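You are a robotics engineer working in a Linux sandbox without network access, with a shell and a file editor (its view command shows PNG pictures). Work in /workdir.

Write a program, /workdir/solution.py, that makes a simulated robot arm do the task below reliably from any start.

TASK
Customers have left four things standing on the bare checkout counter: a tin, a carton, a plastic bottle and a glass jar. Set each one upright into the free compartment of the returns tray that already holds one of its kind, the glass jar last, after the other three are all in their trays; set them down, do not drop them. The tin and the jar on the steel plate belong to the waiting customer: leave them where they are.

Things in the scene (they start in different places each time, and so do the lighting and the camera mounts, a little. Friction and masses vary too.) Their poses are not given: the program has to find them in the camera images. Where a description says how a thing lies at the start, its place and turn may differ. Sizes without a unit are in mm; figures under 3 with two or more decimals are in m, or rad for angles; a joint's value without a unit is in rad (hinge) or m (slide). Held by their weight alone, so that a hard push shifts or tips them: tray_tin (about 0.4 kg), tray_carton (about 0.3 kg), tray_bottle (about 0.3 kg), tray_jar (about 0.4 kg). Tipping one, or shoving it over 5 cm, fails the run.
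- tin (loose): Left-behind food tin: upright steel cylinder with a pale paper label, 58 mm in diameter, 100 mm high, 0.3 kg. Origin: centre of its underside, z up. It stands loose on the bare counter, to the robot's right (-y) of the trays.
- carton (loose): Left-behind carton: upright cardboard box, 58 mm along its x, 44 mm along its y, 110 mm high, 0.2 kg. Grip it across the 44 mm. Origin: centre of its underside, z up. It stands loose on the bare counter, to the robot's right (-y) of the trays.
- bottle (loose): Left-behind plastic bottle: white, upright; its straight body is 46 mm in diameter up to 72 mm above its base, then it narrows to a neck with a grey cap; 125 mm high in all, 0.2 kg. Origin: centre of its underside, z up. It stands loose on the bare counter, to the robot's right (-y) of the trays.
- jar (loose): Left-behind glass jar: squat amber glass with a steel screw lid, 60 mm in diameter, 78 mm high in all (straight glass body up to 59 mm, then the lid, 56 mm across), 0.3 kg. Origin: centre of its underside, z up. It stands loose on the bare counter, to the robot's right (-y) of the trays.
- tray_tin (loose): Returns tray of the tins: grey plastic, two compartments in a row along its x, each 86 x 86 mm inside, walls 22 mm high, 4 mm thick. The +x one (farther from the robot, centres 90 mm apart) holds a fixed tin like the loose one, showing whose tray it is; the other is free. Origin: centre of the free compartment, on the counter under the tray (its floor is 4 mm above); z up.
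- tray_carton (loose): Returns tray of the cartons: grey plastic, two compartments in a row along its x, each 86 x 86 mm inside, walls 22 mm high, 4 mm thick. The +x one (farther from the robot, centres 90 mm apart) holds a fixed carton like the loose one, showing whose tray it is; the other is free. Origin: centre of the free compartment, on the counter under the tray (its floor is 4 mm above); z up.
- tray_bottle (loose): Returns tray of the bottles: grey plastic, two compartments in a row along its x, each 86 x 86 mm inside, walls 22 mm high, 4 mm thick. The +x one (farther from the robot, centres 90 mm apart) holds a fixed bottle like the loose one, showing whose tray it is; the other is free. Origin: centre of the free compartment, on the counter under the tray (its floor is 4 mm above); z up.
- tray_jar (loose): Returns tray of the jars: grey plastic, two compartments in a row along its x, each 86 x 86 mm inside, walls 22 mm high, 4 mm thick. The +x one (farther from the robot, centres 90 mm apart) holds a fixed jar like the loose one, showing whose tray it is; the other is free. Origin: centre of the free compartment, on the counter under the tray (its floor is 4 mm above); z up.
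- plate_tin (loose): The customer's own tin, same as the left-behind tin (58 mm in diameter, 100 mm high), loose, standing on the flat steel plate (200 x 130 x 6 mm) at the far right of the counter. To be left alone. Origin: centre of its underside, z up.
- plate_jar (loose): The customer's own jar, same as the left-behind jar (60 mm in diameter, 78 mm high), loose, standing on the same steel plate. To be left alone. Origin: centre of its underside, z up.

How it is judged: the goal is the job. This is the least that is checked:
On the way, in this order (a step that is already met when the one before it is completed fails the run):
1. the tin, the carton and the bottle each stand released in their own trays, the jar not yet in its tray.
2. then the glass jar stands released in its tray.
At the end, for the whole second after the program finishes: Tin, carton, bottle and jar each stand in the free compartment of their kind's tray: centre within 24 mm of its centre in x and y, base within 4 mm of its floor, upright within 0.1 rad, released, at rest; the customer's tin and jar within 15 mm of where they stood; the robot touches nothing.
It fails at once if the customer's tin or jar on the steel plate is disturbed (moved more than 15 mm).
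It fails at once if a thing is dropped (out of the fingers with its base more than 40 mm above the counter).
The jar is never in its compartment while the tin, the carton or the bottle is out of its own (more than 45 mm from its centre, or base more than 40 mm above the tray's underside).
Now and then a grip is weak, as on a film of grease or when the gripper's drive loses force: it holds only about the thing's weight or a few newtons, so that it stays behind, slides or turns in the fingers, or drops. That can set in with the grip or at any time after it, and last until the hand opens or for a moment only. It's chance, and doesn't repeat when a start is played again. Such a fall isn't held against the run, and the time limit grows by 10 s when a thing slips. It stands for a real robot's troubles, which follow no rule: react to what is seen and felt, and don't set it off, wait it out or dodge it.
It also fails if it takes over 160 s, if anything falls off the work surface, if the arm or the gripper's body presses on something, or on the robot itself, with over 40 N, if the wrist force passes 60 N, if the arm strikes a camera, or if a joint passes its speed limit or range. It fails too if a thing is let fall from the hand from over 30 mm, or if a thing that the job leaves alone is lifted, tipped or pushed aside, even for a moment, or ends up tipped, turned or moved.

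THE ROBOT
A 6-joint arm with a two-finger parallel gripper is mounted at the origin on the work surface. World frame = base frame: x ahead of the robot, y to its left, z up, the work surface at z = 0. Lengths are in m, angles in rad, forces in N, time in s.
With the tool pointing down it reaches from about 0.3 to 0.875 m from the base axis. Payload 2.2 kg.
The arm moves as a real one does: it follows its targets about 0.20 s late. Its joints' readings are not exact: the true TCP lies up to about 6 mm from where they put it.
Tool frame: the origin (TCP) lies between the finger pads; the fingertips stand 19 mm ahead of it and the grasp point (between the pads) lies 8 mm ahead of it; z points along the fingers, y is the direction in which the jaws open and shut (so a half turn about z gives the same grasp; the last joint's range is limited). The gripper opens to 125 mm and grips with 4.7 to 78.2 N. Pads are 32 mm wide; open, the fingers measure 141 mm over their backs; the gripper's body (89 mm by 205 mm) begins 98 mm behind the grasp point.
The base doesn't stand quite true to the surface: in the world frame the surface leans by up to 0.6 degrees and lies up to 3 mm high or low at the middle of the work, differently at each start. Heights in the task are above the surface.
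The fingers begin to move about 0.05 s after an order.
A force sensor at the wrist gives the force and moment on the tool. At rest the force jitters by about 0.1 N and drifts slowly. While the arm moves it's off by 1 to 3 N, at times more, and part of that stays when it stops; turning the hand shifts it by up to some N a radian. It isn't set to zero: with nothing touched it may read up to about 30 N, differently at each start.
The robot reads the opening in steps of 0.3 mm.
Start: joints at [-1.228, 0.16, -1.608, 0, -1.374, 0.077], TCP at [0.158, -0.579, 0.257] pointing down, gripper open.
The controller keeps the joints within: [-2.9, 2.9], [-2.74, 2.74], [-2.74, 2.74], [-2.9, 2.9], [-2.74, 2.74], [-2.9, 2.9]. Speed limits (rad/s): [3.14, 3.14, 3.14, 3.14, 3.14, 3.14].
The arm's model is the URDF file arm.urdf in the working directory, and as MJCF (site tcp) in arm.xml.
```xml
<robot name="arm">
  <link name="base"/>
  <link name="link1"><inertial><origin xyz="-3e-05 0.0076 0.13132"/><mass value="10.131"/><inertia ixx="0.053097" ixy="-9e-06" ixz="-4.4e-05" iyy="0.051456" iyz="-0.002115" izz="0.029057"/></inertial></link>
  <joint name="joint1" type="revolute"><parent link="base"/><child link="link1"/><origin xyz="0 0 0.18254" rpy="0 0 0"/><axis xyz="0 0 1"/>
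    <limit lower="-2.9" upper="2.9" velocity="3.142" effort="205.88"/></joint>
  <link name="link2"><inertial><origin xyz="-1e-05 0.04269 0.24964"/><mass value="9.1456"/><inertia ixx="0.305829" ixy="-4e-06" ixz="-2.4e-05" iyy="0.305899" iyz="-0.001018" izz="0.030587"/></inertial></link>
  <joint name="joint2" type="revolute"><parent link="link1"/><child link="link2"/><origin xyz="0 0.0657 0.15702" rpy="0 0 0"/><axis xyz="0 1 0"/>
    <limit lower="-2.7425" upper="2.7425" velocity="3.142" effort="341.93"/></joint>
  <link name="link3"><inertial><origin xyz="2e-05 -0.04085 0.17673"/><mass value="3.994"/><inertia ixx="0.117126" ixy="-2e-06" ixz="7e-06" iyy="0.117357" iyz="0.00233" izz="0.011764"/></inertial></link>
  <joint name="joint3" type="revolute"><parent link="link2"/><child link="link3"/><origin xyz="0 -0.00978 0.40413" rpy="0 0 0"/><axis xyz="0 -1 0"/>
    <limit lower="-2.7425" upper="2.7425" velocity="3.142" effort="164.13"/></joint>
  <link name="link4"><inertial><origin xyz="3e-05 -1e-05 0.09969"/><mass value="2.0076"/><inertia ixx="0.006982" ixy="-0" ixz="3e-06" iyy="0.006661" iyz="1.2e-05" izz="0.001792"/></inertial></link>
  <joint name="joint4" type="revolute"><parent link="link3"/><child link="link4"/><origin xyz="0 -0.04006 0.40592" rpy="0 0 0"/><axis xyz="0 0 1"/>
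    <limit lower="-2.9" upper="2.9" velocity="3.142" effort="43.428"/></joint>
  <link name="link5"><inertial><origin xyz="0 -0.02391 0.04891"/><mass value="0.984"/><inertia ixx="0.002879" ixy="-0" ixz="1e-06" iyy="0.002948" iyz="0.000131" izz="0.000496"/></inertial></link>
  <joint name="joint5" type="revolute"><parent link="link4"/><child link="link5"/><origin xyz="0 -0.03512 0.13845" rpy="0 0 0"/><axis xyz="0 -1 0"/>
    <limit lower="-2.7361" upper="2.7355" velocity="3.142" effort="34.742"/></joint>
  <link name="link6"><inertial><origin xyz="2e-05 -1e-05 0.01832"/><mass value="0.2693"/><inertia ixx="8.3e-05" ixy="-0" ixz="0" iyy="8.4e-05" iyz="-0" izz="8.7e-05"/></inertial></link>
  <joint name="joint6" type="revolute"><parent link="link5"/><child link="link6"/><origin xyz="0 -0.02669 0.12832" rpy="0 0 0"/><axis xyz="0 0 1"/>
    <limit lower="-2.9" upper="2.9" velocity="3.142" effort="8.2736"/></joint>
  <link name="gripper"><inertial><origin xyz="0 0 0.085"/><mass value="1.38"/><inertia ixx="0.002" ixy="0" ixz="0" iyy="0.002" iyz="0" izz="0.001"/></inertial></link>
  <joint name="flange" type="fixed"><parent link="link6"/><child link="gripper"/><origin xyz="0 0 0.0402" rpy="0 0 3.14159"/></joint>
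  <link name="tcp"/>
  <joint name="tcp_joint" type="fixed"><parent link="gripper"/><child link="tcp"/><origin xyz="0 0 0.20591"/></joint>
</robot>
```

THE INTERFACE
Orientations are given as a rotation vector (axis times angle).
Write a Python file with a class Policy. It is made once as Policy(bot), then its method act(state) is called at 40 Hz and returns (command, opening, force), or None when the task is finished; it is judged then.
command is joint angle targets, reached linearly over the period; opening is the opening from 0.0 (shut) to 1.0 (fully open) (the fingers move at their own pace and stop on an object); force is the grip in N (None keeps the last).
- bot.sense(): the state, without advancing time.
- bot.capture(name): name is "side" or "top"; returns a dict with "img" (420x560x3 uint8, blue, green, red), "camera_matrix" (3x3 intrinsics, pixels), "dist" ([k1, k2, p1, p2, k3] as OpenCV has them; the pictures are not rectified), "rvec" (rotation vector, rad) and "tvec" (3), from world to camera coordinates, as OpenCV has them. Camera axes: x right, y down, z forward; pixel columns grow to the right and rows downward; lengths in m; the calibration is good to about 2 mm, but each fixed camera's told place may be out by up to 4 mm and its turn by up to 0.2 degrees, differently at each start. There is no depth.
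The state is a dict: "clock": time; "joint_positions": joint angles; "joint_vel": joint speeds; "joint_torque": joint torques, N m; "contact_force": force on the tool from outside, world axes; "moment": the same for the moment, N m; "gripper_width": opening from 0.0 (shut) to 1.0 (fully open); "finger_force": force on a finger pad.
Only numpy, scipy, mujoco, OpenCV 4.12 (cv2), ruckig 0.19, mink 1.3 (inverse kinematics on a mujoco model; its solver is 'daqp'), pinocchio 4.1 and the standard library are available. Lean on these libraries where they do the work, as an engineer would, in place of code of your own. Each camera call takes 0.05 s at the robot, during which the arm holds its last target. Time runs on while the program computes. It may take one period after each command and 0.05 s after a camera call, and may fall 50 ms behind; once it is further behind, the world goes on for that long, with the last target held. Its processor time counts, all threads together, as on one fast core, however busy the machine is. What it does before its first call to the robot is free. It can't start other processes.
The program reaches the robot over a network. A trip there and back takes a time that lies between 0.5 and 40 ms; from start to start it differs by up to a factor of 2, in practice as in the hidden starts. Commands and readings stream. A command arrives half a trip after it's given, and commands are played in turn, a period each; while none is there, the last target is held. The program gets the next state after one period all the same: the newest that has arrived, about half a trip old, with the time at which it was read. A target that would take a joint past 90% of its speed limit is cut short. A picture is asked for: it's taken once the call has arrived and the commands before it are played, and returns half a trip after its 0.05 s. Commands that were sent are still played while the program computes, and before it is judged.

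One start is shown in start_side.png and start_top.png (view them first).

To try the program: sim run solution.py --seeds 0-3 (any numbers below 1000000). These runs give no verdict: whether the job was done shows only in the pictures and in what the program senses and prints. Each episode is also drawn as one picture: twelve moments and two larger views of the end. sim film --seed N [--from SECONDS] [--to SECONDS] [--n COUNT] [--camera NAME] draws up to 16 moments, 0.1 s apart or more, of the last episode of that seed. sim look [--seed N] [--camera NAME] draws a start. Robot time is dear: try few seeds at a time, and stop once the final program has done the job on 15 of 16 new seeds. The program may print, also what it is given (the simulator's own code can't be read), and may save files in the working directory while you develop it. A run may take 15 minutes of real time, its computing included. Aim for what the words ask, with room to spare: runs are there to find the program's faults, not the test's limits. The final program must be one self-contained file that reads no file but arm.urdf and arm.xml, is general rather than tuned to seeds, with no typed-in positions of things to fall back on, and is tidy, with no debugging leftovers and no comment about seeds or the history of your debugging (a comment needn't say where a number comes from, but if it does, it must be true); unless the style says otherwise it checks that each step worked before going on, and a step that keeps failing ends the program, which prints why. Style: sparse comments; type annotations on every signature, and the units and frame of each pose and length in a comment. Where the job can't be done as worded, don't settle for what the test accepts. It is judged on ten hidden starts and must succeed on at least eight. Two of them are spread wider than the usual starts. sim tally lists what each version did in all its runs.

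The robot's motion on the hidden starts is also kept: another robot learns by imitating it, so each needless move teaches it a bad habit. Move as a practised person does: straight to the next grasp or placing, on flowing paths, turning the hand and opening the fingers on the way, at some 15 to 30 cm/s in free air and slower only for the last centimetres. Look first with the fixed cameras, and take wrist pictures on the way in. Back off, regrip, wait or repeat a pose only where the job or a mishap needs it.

View /workdir/start_side.png

View /workdir/start_top.png

```bash
cd /workdir; ls -la; cat arm.xml; sim --help; nproc; python -V
```

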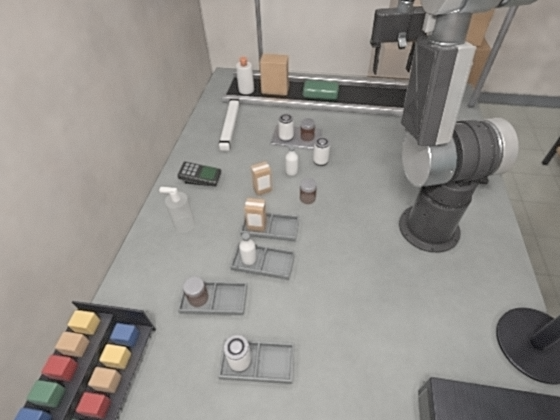

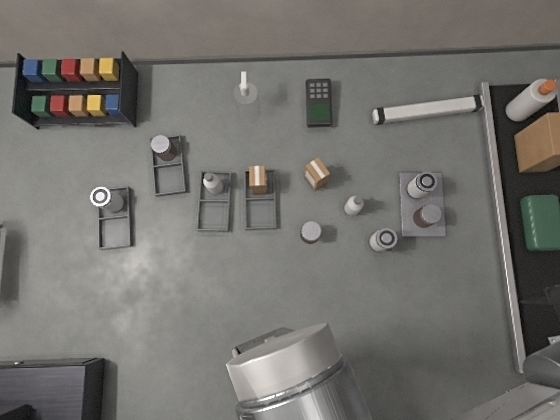

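```text
total 596
drwxr-xr-x  3 agent agent   4096 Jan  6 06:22 .
drwxr-xr-x 23 root  root    4096 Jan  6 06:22 ..
-rw-r--r--  1 agent agent   3061 Jan  1  1970 arm.urdf
-rw-r--r--  1 agent agent   2096 Jan  1  1970 arm.xml
drwxr-xr-x  2 agent agent   4096 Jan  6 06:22 pics
-rw-r--r--  1 agent agent 297045 Jan  1  1970 start_side.png
-rw-r--r--  1 agent agent 287918 Jan  1  1970 start_top.png
<mujoco model="arm">
  <compiler angle="radian" eulerseq="XYZ"/>
  <worldbody>
    <body name="link1" pos="0 0 0.18254" euler="0 0 0">
      <joint name="joint1" axis="0 0 1" range="-2.9 2.9" armature="5.01"/>
      <inertial pos="-3e-05 0.0076 0.13132" mass="10.131" fullinertia="0.053097 0.051456 0.029057 -9e-06 -4.4e-05 -0.002115"/>
      <body name="link2" pos="0 0.0657 0.15702" euler="0 0 0">
        <joint name="joint2" axis="0 1 0" range="-2.7425 2.7425" armature="8.65"/>
        <inertial pos="-1e-05 0.04269 0.24964" mass="9.1456" fullinertia="0.305829 0.305899 0.030587 -4e-06 -2.4e-05 -0.001018"/>
        <body name="link3" pos="0 -0.00978 0.40413" euler="0 0 0">
          <joint name="joint3" axis="0 -1 0" range="-2.7425 2.7425" armature="2.92"/>
          <inertial pos="2e-05 -0.04085 0.17673" mass="3.994" fullinertia="0.117126 0.117357 0.011764 -2e-06 7e-06 0.00233"/>
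          <body name="link4" pos="0 -0.04006 0.40592" euler="0 0 0">
            <joint name="joint4" axis="0 0 1" range="-2.9 2.9" armature="0.319"/>
            <inertial pos="3e-05 -1e-05 0.09969" mass="2.0076" fullinertia="0.006982 0.006661 0.001792 -0 3e-06 1.2e-05"/>
            <body name="link5" pos="0 -0.03512 0.13845" euler="0 0 0">
              <joint name="joint5" axis="0 -1 0" range="-2.7361 2.7355" armature="0.213"/>
              <inertial pos="0 -0.02391 0.04891" mass="0.984" fullinertia="0.002879 0.002948 0.000496 -0 1e-06 0.000131"/>
              <body name="link6" pos="0 -0.02669 0.12832" euler="0 0 0">
                <joint name="joint6" axis="0 0 1" range="-2.9 2.9" armature="0.0207"/>
                <inertial pos="2e-05 -1e-05 0.01832" mass="0.2693" fullinertia="8.3e-05 8.4e-05 8.7e-05 -0 0 -0"/>
                <body name="gripper" pos="0 0 0.0402" euler="0 0 3.14159">
                  <inertial pos="0 0 0.085" mass="1.38" diaginertia="0.002 0.002 0.001"/>
                  <site name="tcp" pos="0 0 0.20591"/>
                </body>
              </body>
            </body>
          </body>
        </body>
      </body>
    </body>
  </worldbody>
</mujoco>usage: sim [-h] {run,look,film,tally} ...

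positional arguments:
  {run,look,film,tally}

options:
  -h, --help            show this help message and exit
4
Python 3.13.15
```

```bash
cd /workdir; for c in run look film tally; do sim $c --help; done; ls pics; python -c "import matplotlib" ; pip list 2>/dev/null
```

```bash
cd /workdir; time sim look --seed 1; ls pics
```

```text
usage: sim run [-h] [--seeds SEEDS] [--film] program

positional arguments:
  program

options:
  -h, --help     show this help message and exit
  --seeds SEEDS
  --film
usage: sim look [-h] [--seed SEED] [--camera CAMERA]

options:
  -h, --help       show this help message and exit
  --seed SEED
  --camera CAMERA
usage: sim film [-h] [--seed SEED] [--from START] [--to STOP] [--n N]
                [--camera CAMERA]

options:
  -h, --help       show this help message and exit
  --seed SEED
  --from START
  --to STOP
  --n N
  --camera CAMERA
usage: sim tally [-h] [program]

positional arguments:
  program

options:
  -h, --help  show this help message and exit
Traceback (most recent call last):
  File "<string>", line 1, in <module>
    import matplotlib
ModuleNotFoundError: No module named 'matplotlib'
```

```text
picture: /workdir/pics/look_1.png
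look_1.png

real	0m4.307s
user	0m0.062s
sys	0m0.013s
```

View /workdir/pics/look_1.png

```bash
cd /workdir; mkdir -p dev data; cat > dev/grab.py <<'E'
import numpy as np, pickle, time, os
class Policy:
    def __init__(s, bot):
        s.bot=bot
    def act(s, st):
        d={'st':st}
        for n in ('top','side'):
            d[n]=s.bot.capture(n)
        d['top2']=s.bot.capture('top')
        k=len(os.listdir('/workdir/data'))
        fn='/workdir/data/g%d.pkl'%time.time_ns()
        pickle.dump(d,open(fn,'wb'))
        print(fn, st)
        for n in ('top','side'): print({k:v for k,v in d[n].items() if k!='img'})
        return None
E
time sim run dev/grab.py --seeds 0-1; ls data pics
```

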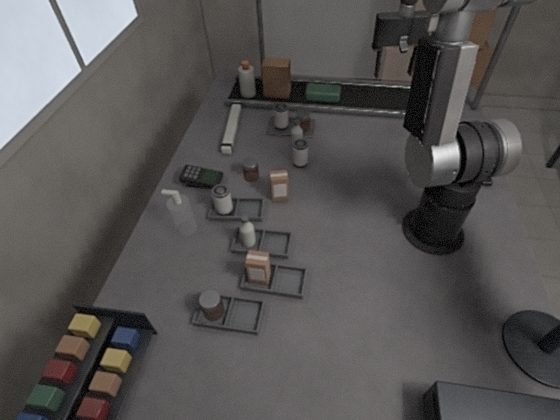

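```text
seed 0: ran (1.52 s)
  peaks (forces smoothed over 0.04 s; joint_speed as a share of its limit): {'wrist_N': 0.12, 'joint_speed': 0.0}
  printed:
    /workdir/data/g1799216605868451383.pkl {'clock': 0.0, 'joint_positions': array([-1.22824584,  0.16011851, -1.61811133,  0.00248284, -1.37352908,
            0.0766526 ]), 'joint_vel': array([ 0.00071324,  0.00027549, -0.0016015 , -0.00010182, -0.00019108,
           -0.0002035 ]), 'joint_torque': array([-8.74005358e-02, -4.38644191e+01,  3.03101629e+01, -1.88287657e+00,
           -9.14855044e-02,  1.19237832e-02]), 'contact_force': array([  5.72590472,  11.14291849, -18.67317373]), 'moment': array([ 0.38125744, -0.01703847,  0.10745511]), 'finger_force': 0.0, 'gripper_width': 1.0004558541266795}
    {'camera_matrix': array([[398.57989237,   0.        , 281.91860981],
           [  0.        , 398.57989237, 214.72746171],
           [  0.        ,   0.        ,   1.        ]]), 'dist': array([0.03469098, 0.        , 0.        , 0.        , 0.        ]), 'rvec': array([ 2.08232409, -2.13325485,  0.21760075]), 'tvec': array([0.00648233, 0.4854166 , 1.1243848 ])}
    {'camera_matrix': array([[367.50812564,   0.        , 286.99346755],
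           [  0.        , 367.50812564, 209.83214581],
           [  0.        ,   0.        ,   1.        ]]), 'dist': array([0.01519507, 0.        , 0.        , 0.        , 0.        ]), 'rvec': array([ 0.26817001, -2.87868067,  1.08833864]), 'tvec': array([0.48021381, 0.09961778, 1.20722581])}
seed 1: ran (1.52 s)
  peaks (forces smoothed over 0.04 s; joint_speed as a share of its limit): {'wrist_N': 0.82, 'joint_speed': 0.0}
  printed:
    /workdir/data/g1799216604779058816.pkl {'clock': 0.0, 'joint_positions': array([-1.22830405,  0.1662817 , -1.617754  ,  0.00227092, -1.37380987,
            0.07670798]), 'joint_vel': array([-0.00083462,  0.00658908, -0.01096949,  0.00214889, -0.00108089,
            0.00074547]), 'joint_torque': array([ 3.36221266e-01, -3.97087055e+01,  3.00374710e+01, -1.79565175e+00,
           -4.68122134e-02,  3.00804563e-02]), 'contact_force': array([  1.69741632, -10.52467002,  -4.81248086]), 'moment': array([ 0.03111655, -0.0070863 ,  0.03650445]), 'finger_force': 0.0, 'gripper_width': 1.0004558541266795}
    {'camera_matrix': array([[398.57989237,   0.        , 281.91860981],
           [  0.        , 398.57989237, 214.72746171],
           [  0.        ,   0.        ,   1.        ]]), 'dist': array([0.03469098, 0.        , 0.        , 0.        , 0.        ]), 'rvec': array([ 2.06633272, -2.15109173,  0.2190496 ]), 'tvec': array([0.02718607, 0.48356155, 1.1472332 ])}
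    {'camera_matrix': array([[367.50812564,   0.        , 286.99346755],
           [  0.        , 367.50812564, 209.83214581],
           [  0.        ,   0.        ,   1.        ]]), 'dist': array([0.01519507, 0.        , 0.        , 0.        , 0.        ]), 'rvec': array([ 0.20685034, -2.8803974 ,  1.08334066]), 'tvec': array([0.48279889, 0.06923542, 1.23003236])}
2 run
data:
g1799216604779058816.pkl
g1799216605868451383.pkl

pics:
look_1.png

real	0m6.297s
user	0m0.066s
sys	0m0.026s
```

```bash
cd /workdir; sim run dev/grab.py --seeds 2-15 > dev/grab.log; grep -E "^seed|pkl" dev/grab.log | cut -c1-60 | paste - - | while read a s r t u f rest; do echo $s $f; mv $f data/s${s%:}.pkl; done; mv data/g1799216605868451383.pkl data/s0.pkl; mv data/g1799216604779058816.pkl data/s1.pkl; ls data
cat > dev/mont.py <<'E'
import pickle,cv2,numpy as np
for cam,(x0,x1,y0,y1) in (('top',(60,500,90,290)),('side',(130,400,80,420))):
    ims=[pickle.load(open(f'data/s{i}.pkl','rb'))[cam]['img'][y0:y1,x0:x1] for i in range(16)]
    if cam=='top':
        for h in range(2):
            m=np.vstack([np.hstack(ims[h*8+i*2:h*8+i*2+2]) for i in range(4)]); cv2.imwrite(f'pics/m_top{h}.png',cv2.resize(m,None,fx=2,fy=2,interpolation=cv2.INTER_CUBIC))
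    else:
        for h in range(2):
            m=np.vstack([np.hstack(ims[h*8+i*4:h*8+i*4+4]) for i in range(2)]); cv2.imwrite(f'pics/m_side{h}.png',cv2.resize(m,None,fx=1.8,fy=1.8,interpolation=cv2.INTER_CUBIC))
E
python dev/mont.py
```

View /workdir/pics/m_top0.png

View /workdir/pics/m_top1.png

View /workdir/pics/m_side0.png

View /workdir/pics/m_side1.png

```text
2: /workdir/data/g1799216631410415499.pkl
3: /workdir/data/g1799216631354769180.pkl
4: /workdir/data/g1799216631027618742.pkl
5: /workdir/data/g1799216631764948450.pkl
6: /workdir/data/g1799216639447560175.pkl
7: /workdir/data/g1799216639805692240.pkl
8: /workdir/data/g1799216639509940470.pkl
9: /workdir/data/g1799216639883484268.pkl
10: /workdir/data/g1799216647449986890.pkl
11: /workdir/data/g1799216647905862161.pkl
12: /workdir/data/g1799216647523592065.pkl
13: /workdir/data/g1799216648268995540.pkl
14: /workdir/data/g1799216654361960417.pkl
15: /workdir/data/g1799216654340332778.pkl
s0.pkl
s1.pkl
s10.pkl
s11.pkl
s12.pkl
s13.pkl
s14.pkl
s15.pkl
s2.pkl
s3.pkl
s4.pkl
s5.pkl
s6.pkl
s7.pkl
s8.pkl
s9.pkl
```

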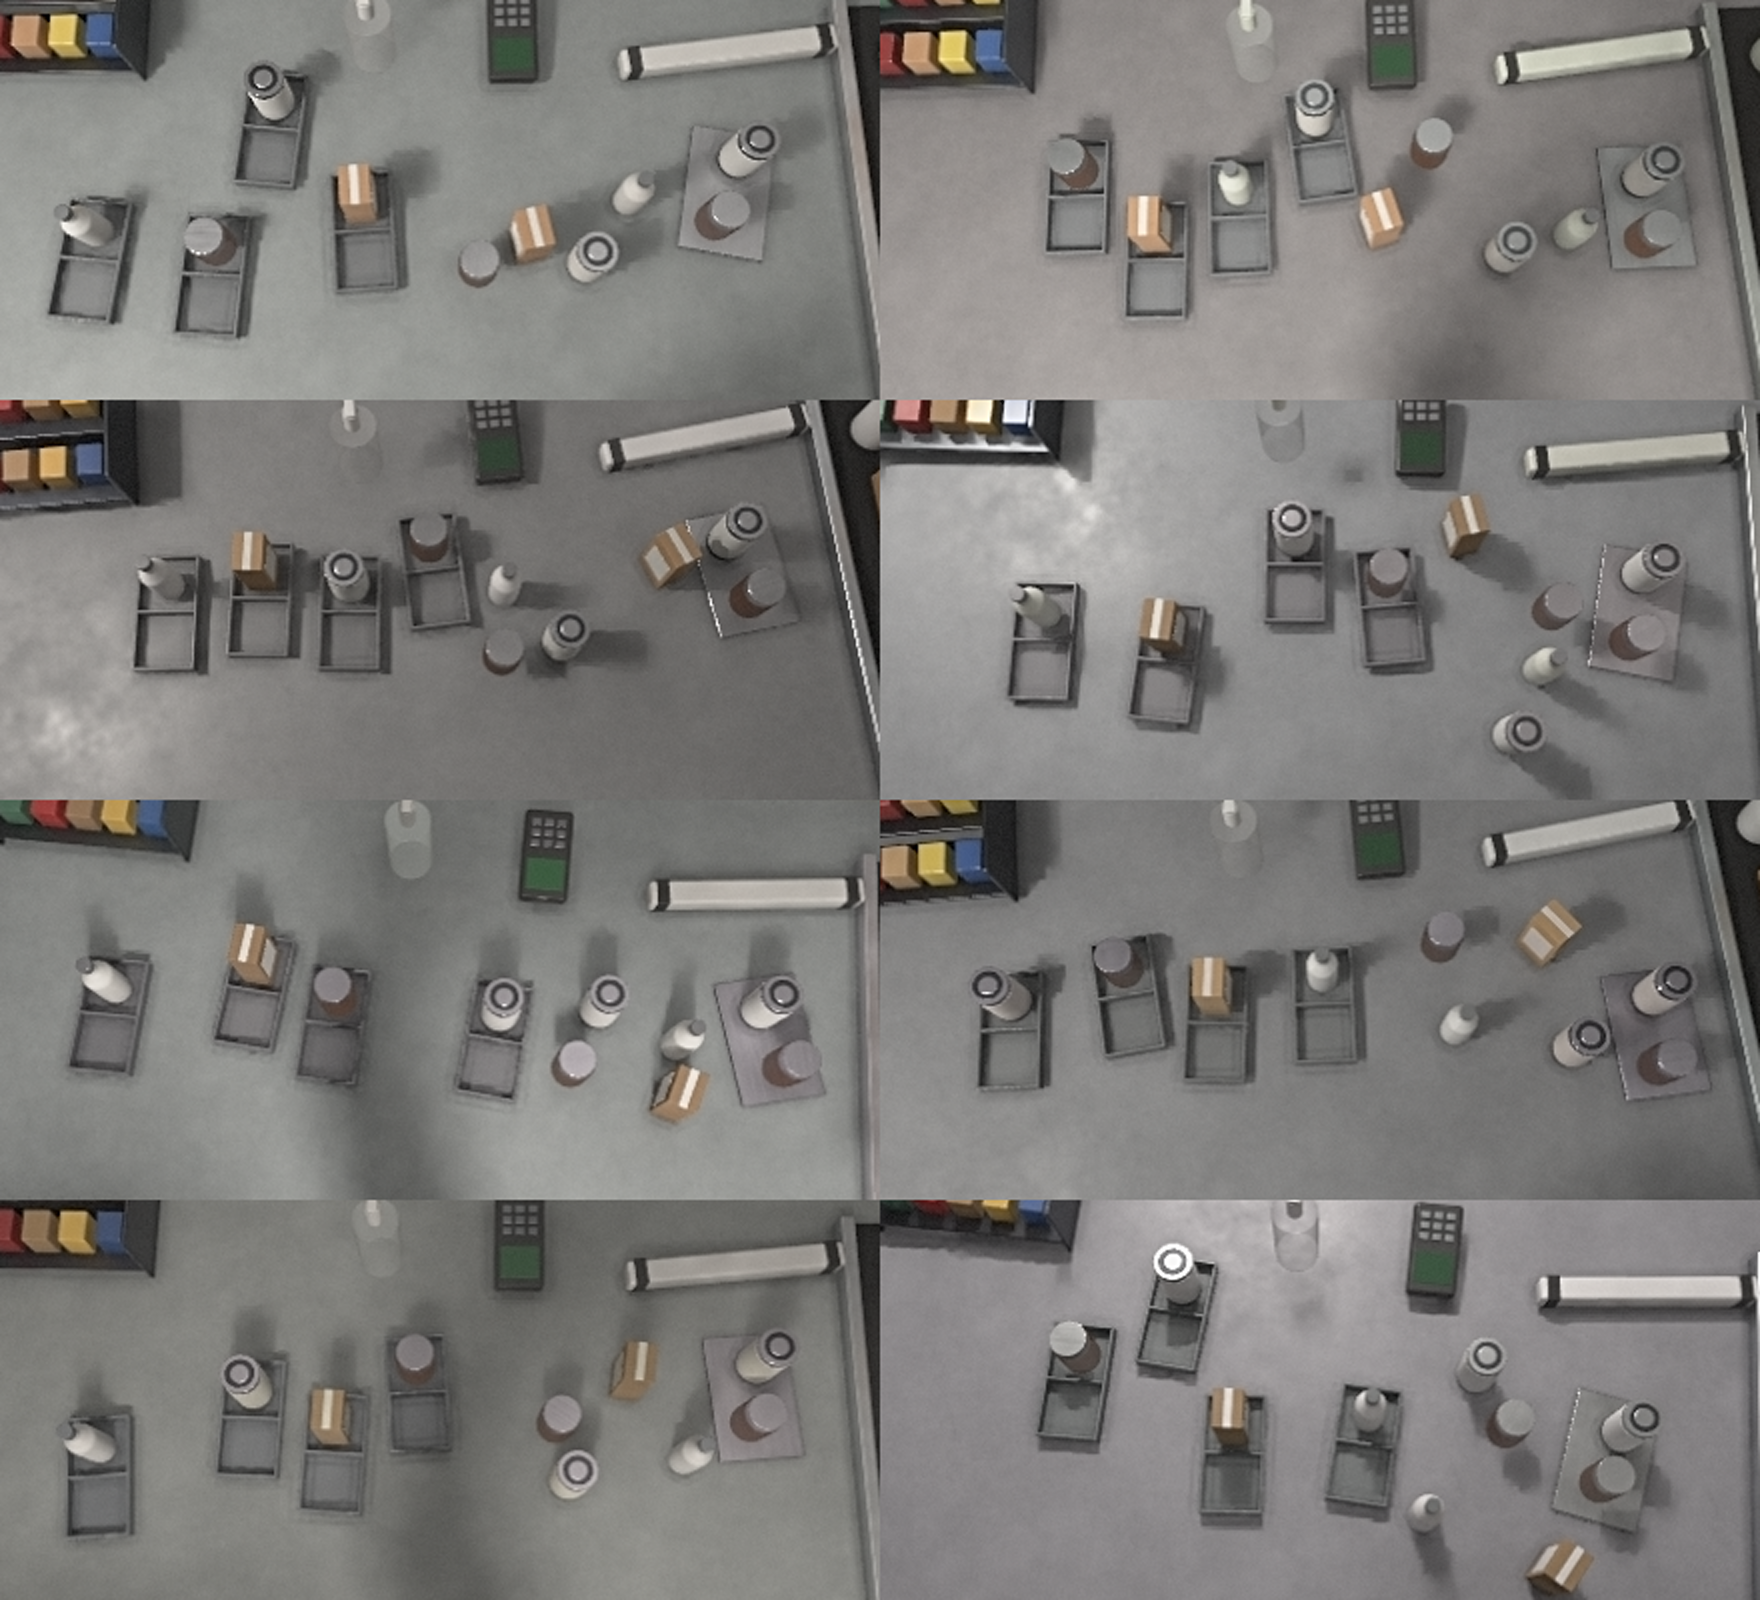

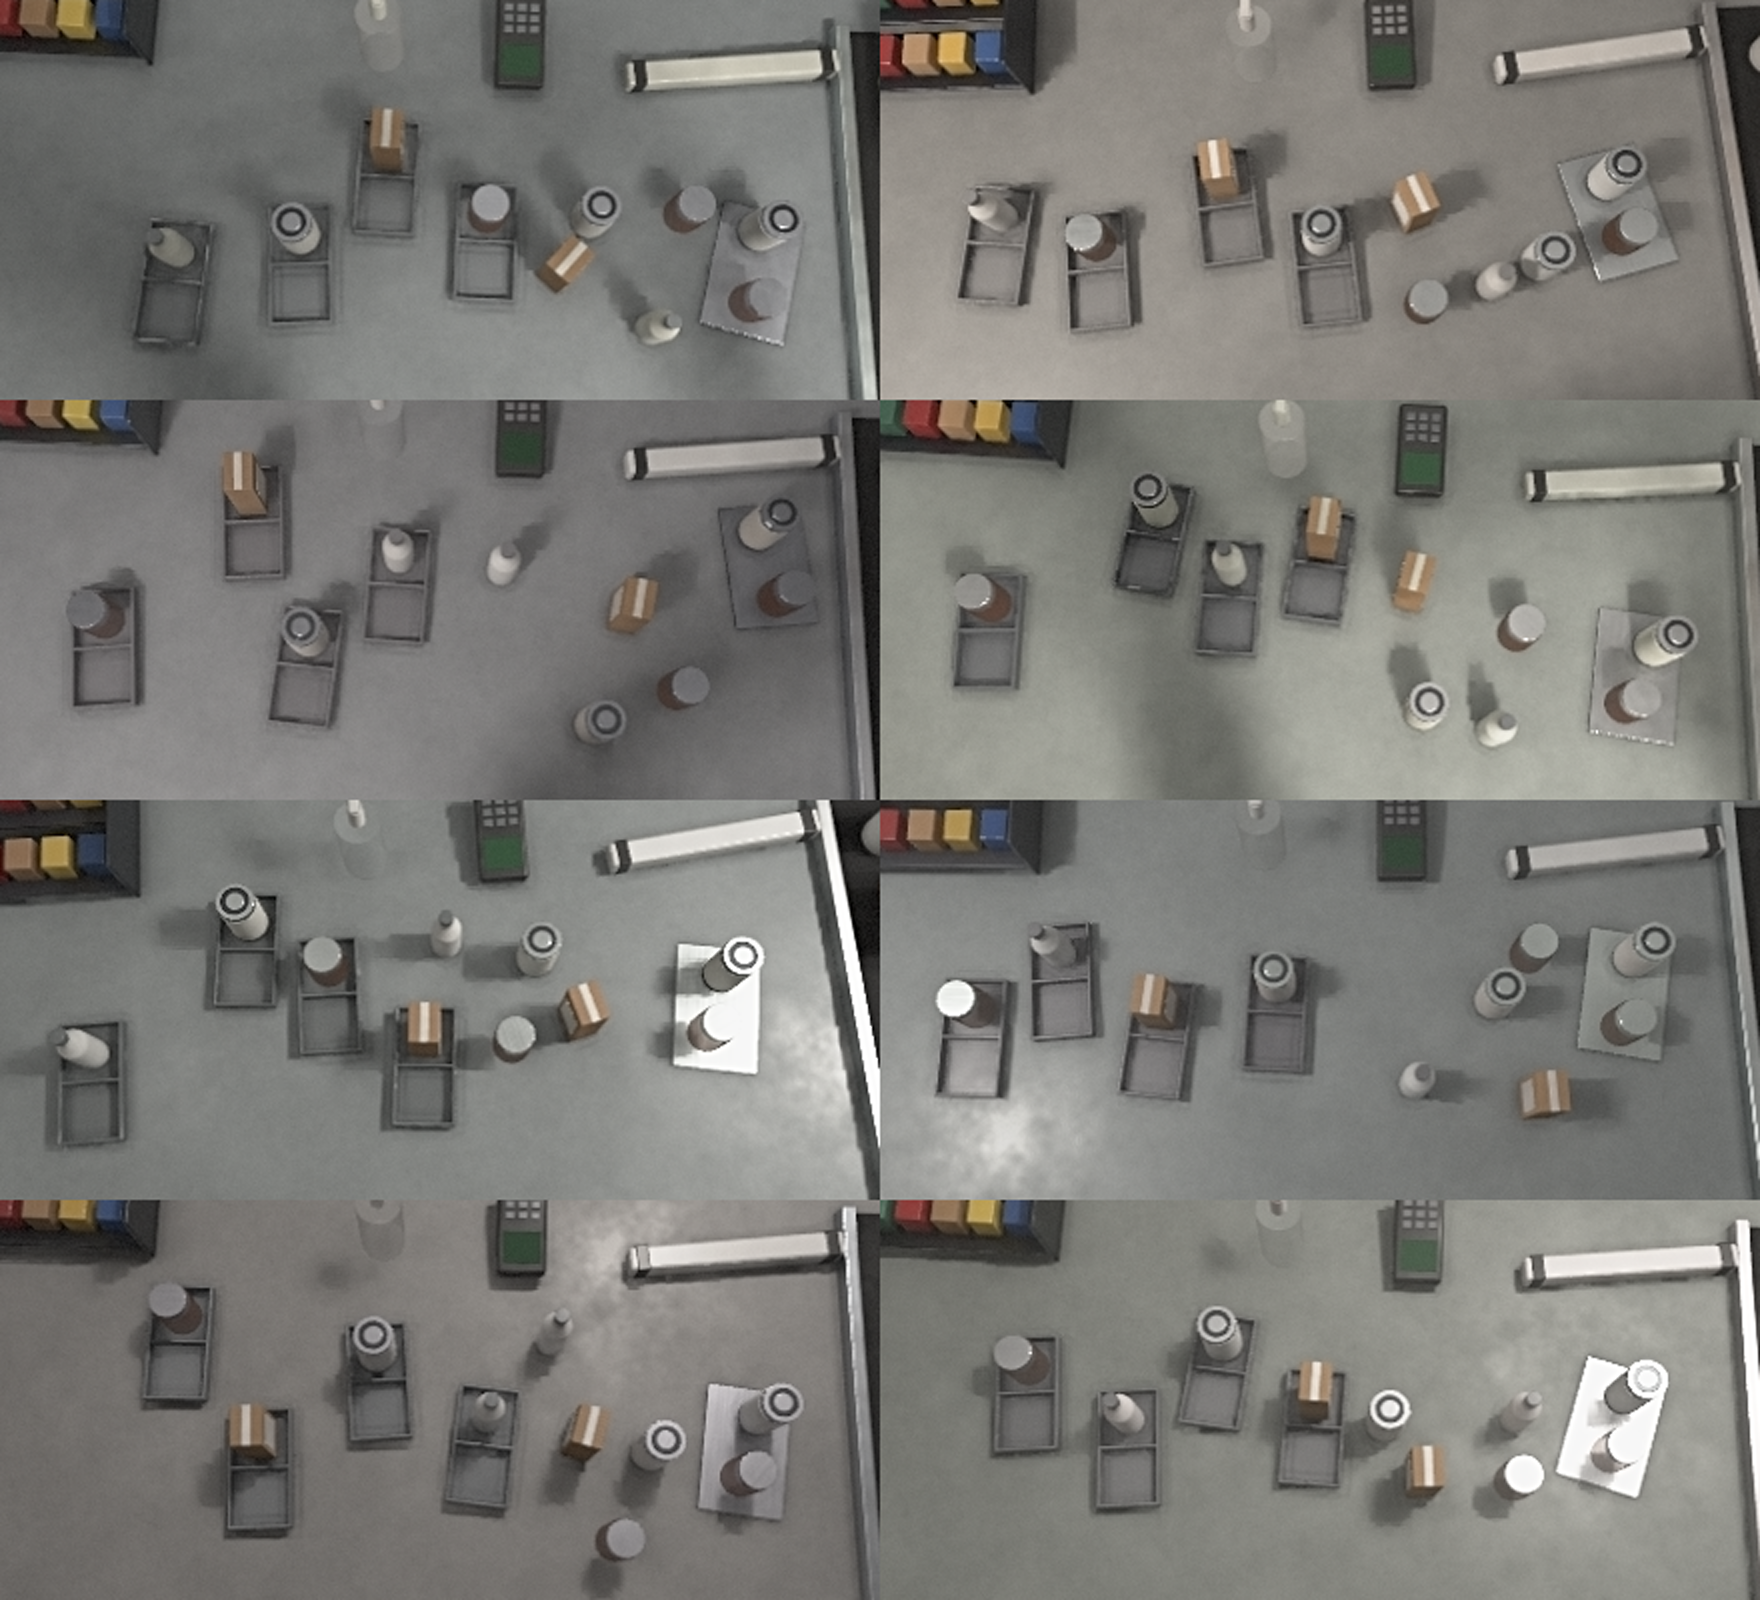

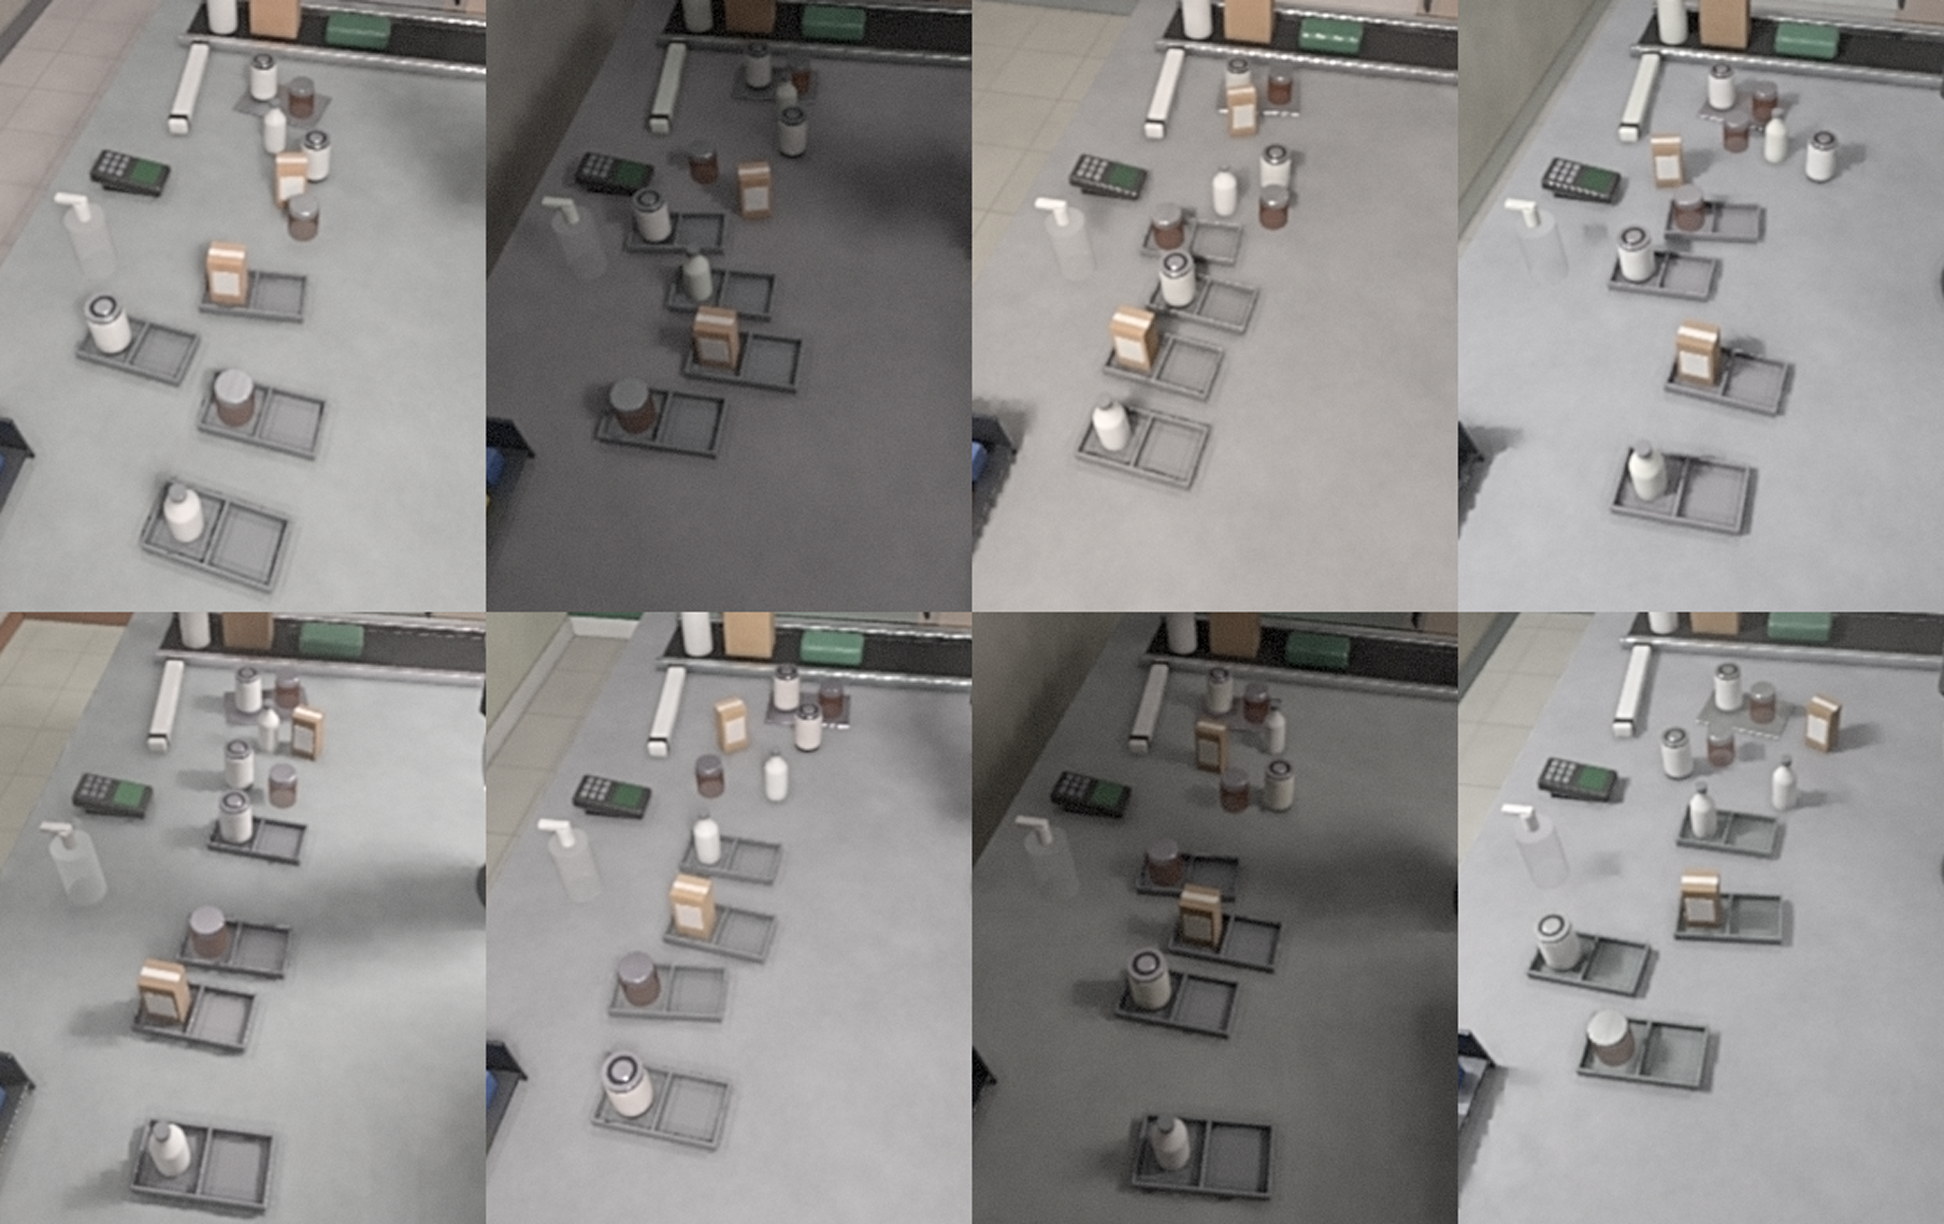

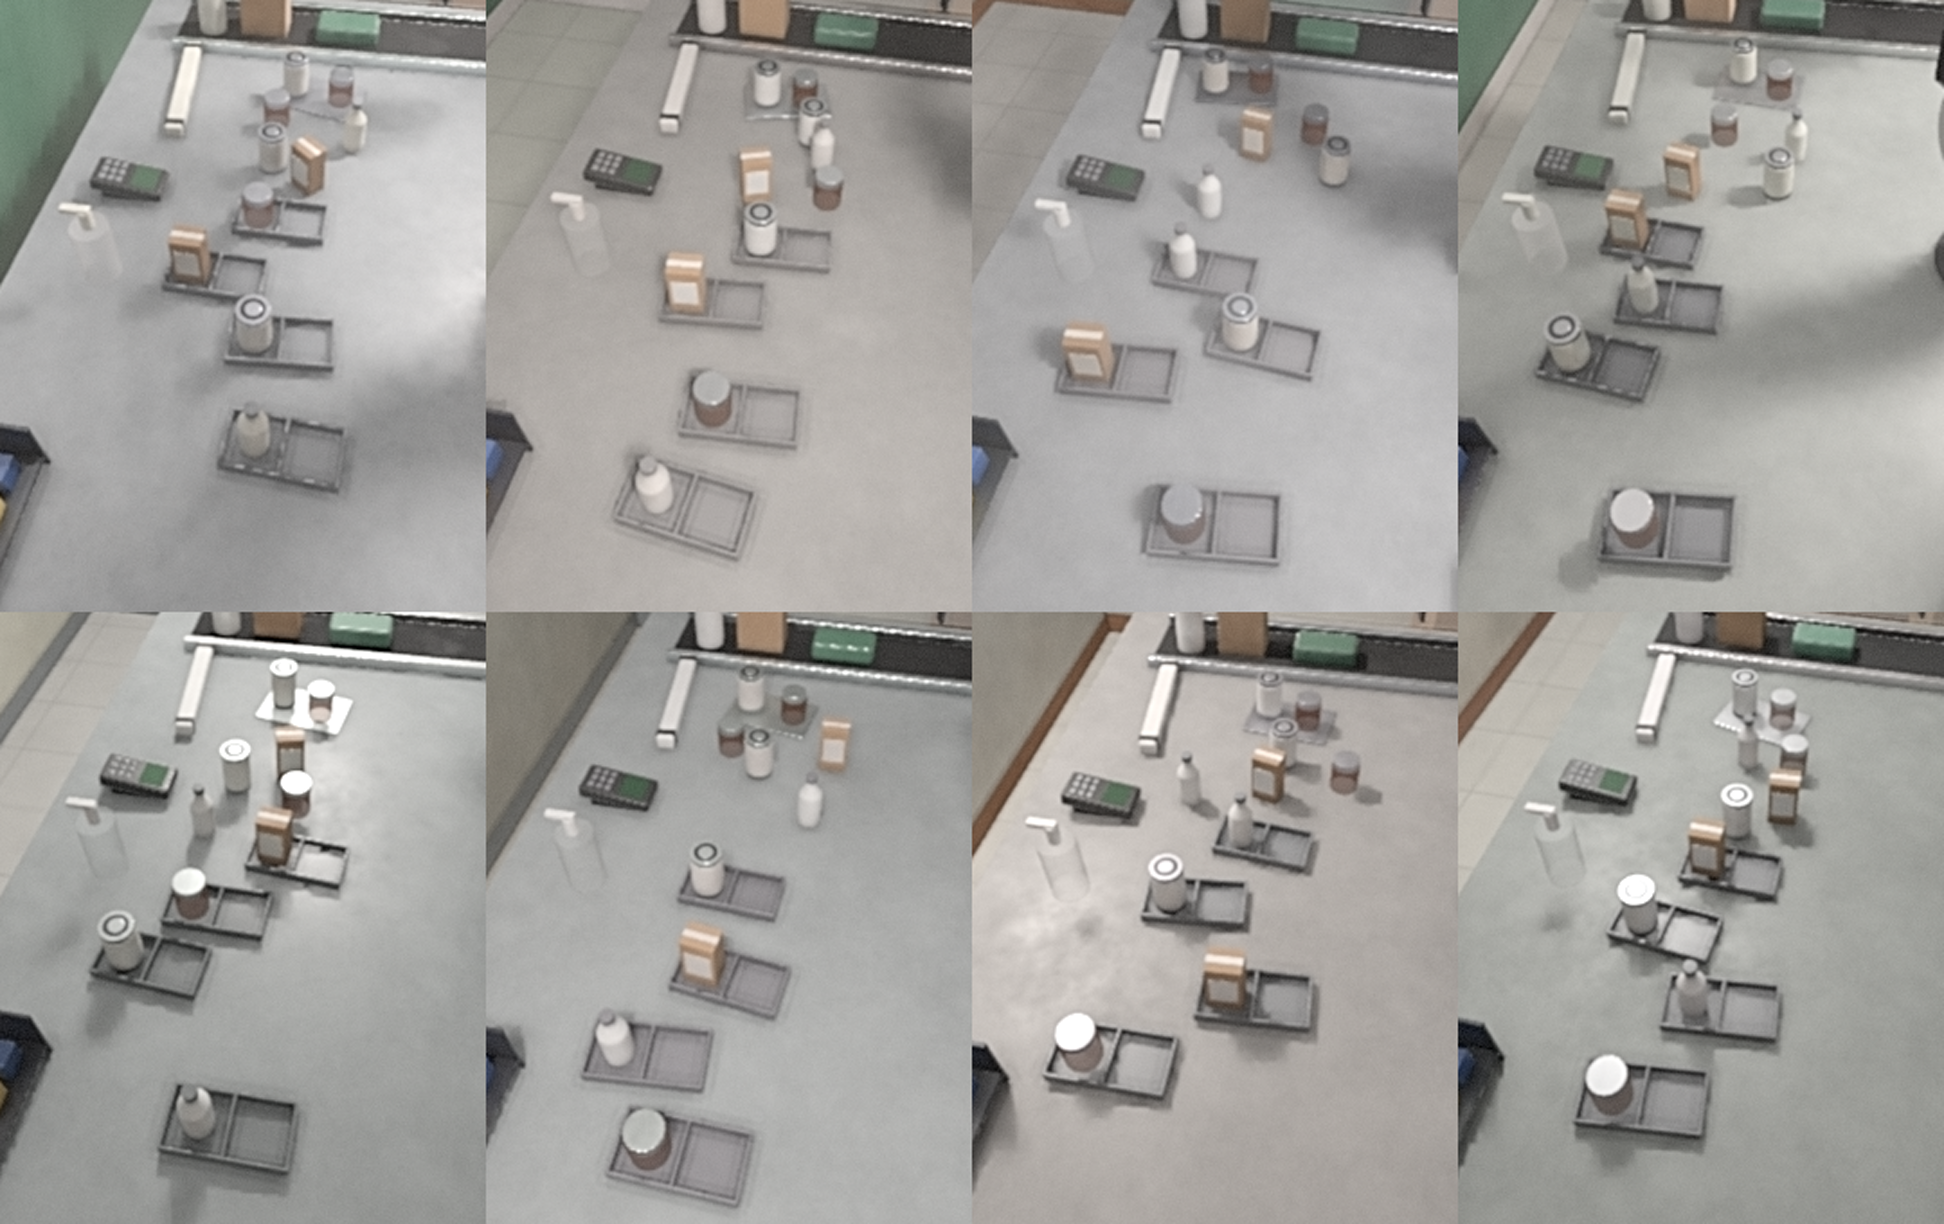

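```bash
cd /workdir; cat > dev/z.py <<'E'
import pickle,cv2,numpy as np
L=lambda i,c:pickle.load(open(f'data/s{i}.pkl','rb'))[c]['img']
a=L(0,'top')[110:260,160:460]; b=L(0,'side')[220:410,160:330]; c=L(2,'side')[200:390,170:300]
cv2.imwrite('pics/z.png',np.vstack([cv2.resize(x,None,fx=6,fy=6,interpolation=cv2.INTER_CUBIC) for x in (a,np.hstack([b,c]))]))
for i in range(3):
  d=pickle.load(open(f'data/s{i}.pkl','rb'))
  for c in ('top','side'):
    R=cv2.Rodrigues(d[c]['rvec'])[0]; print(c,-R.T@d[c]['tvec'])
  print((d['top']['img'].astype(float)-d['top2']['img']).std())
E
python dev/z.py
```

View /workdir/pics/z.png

```text
top [ 0.23932502 -0.00827195  1.20106935]
side [0.35389512 0.79971135 0.96599336]
2.163557546459796
top [0.23420859 0.00890082 1.22302166]
side [0.36130074 0.82014597 0.97349385]
2.2001360409835677
top [0.23160856 0.01765286 1.22320914]
side [0.34720915 0.81539638 0.99925275]
2.318356211179797
```

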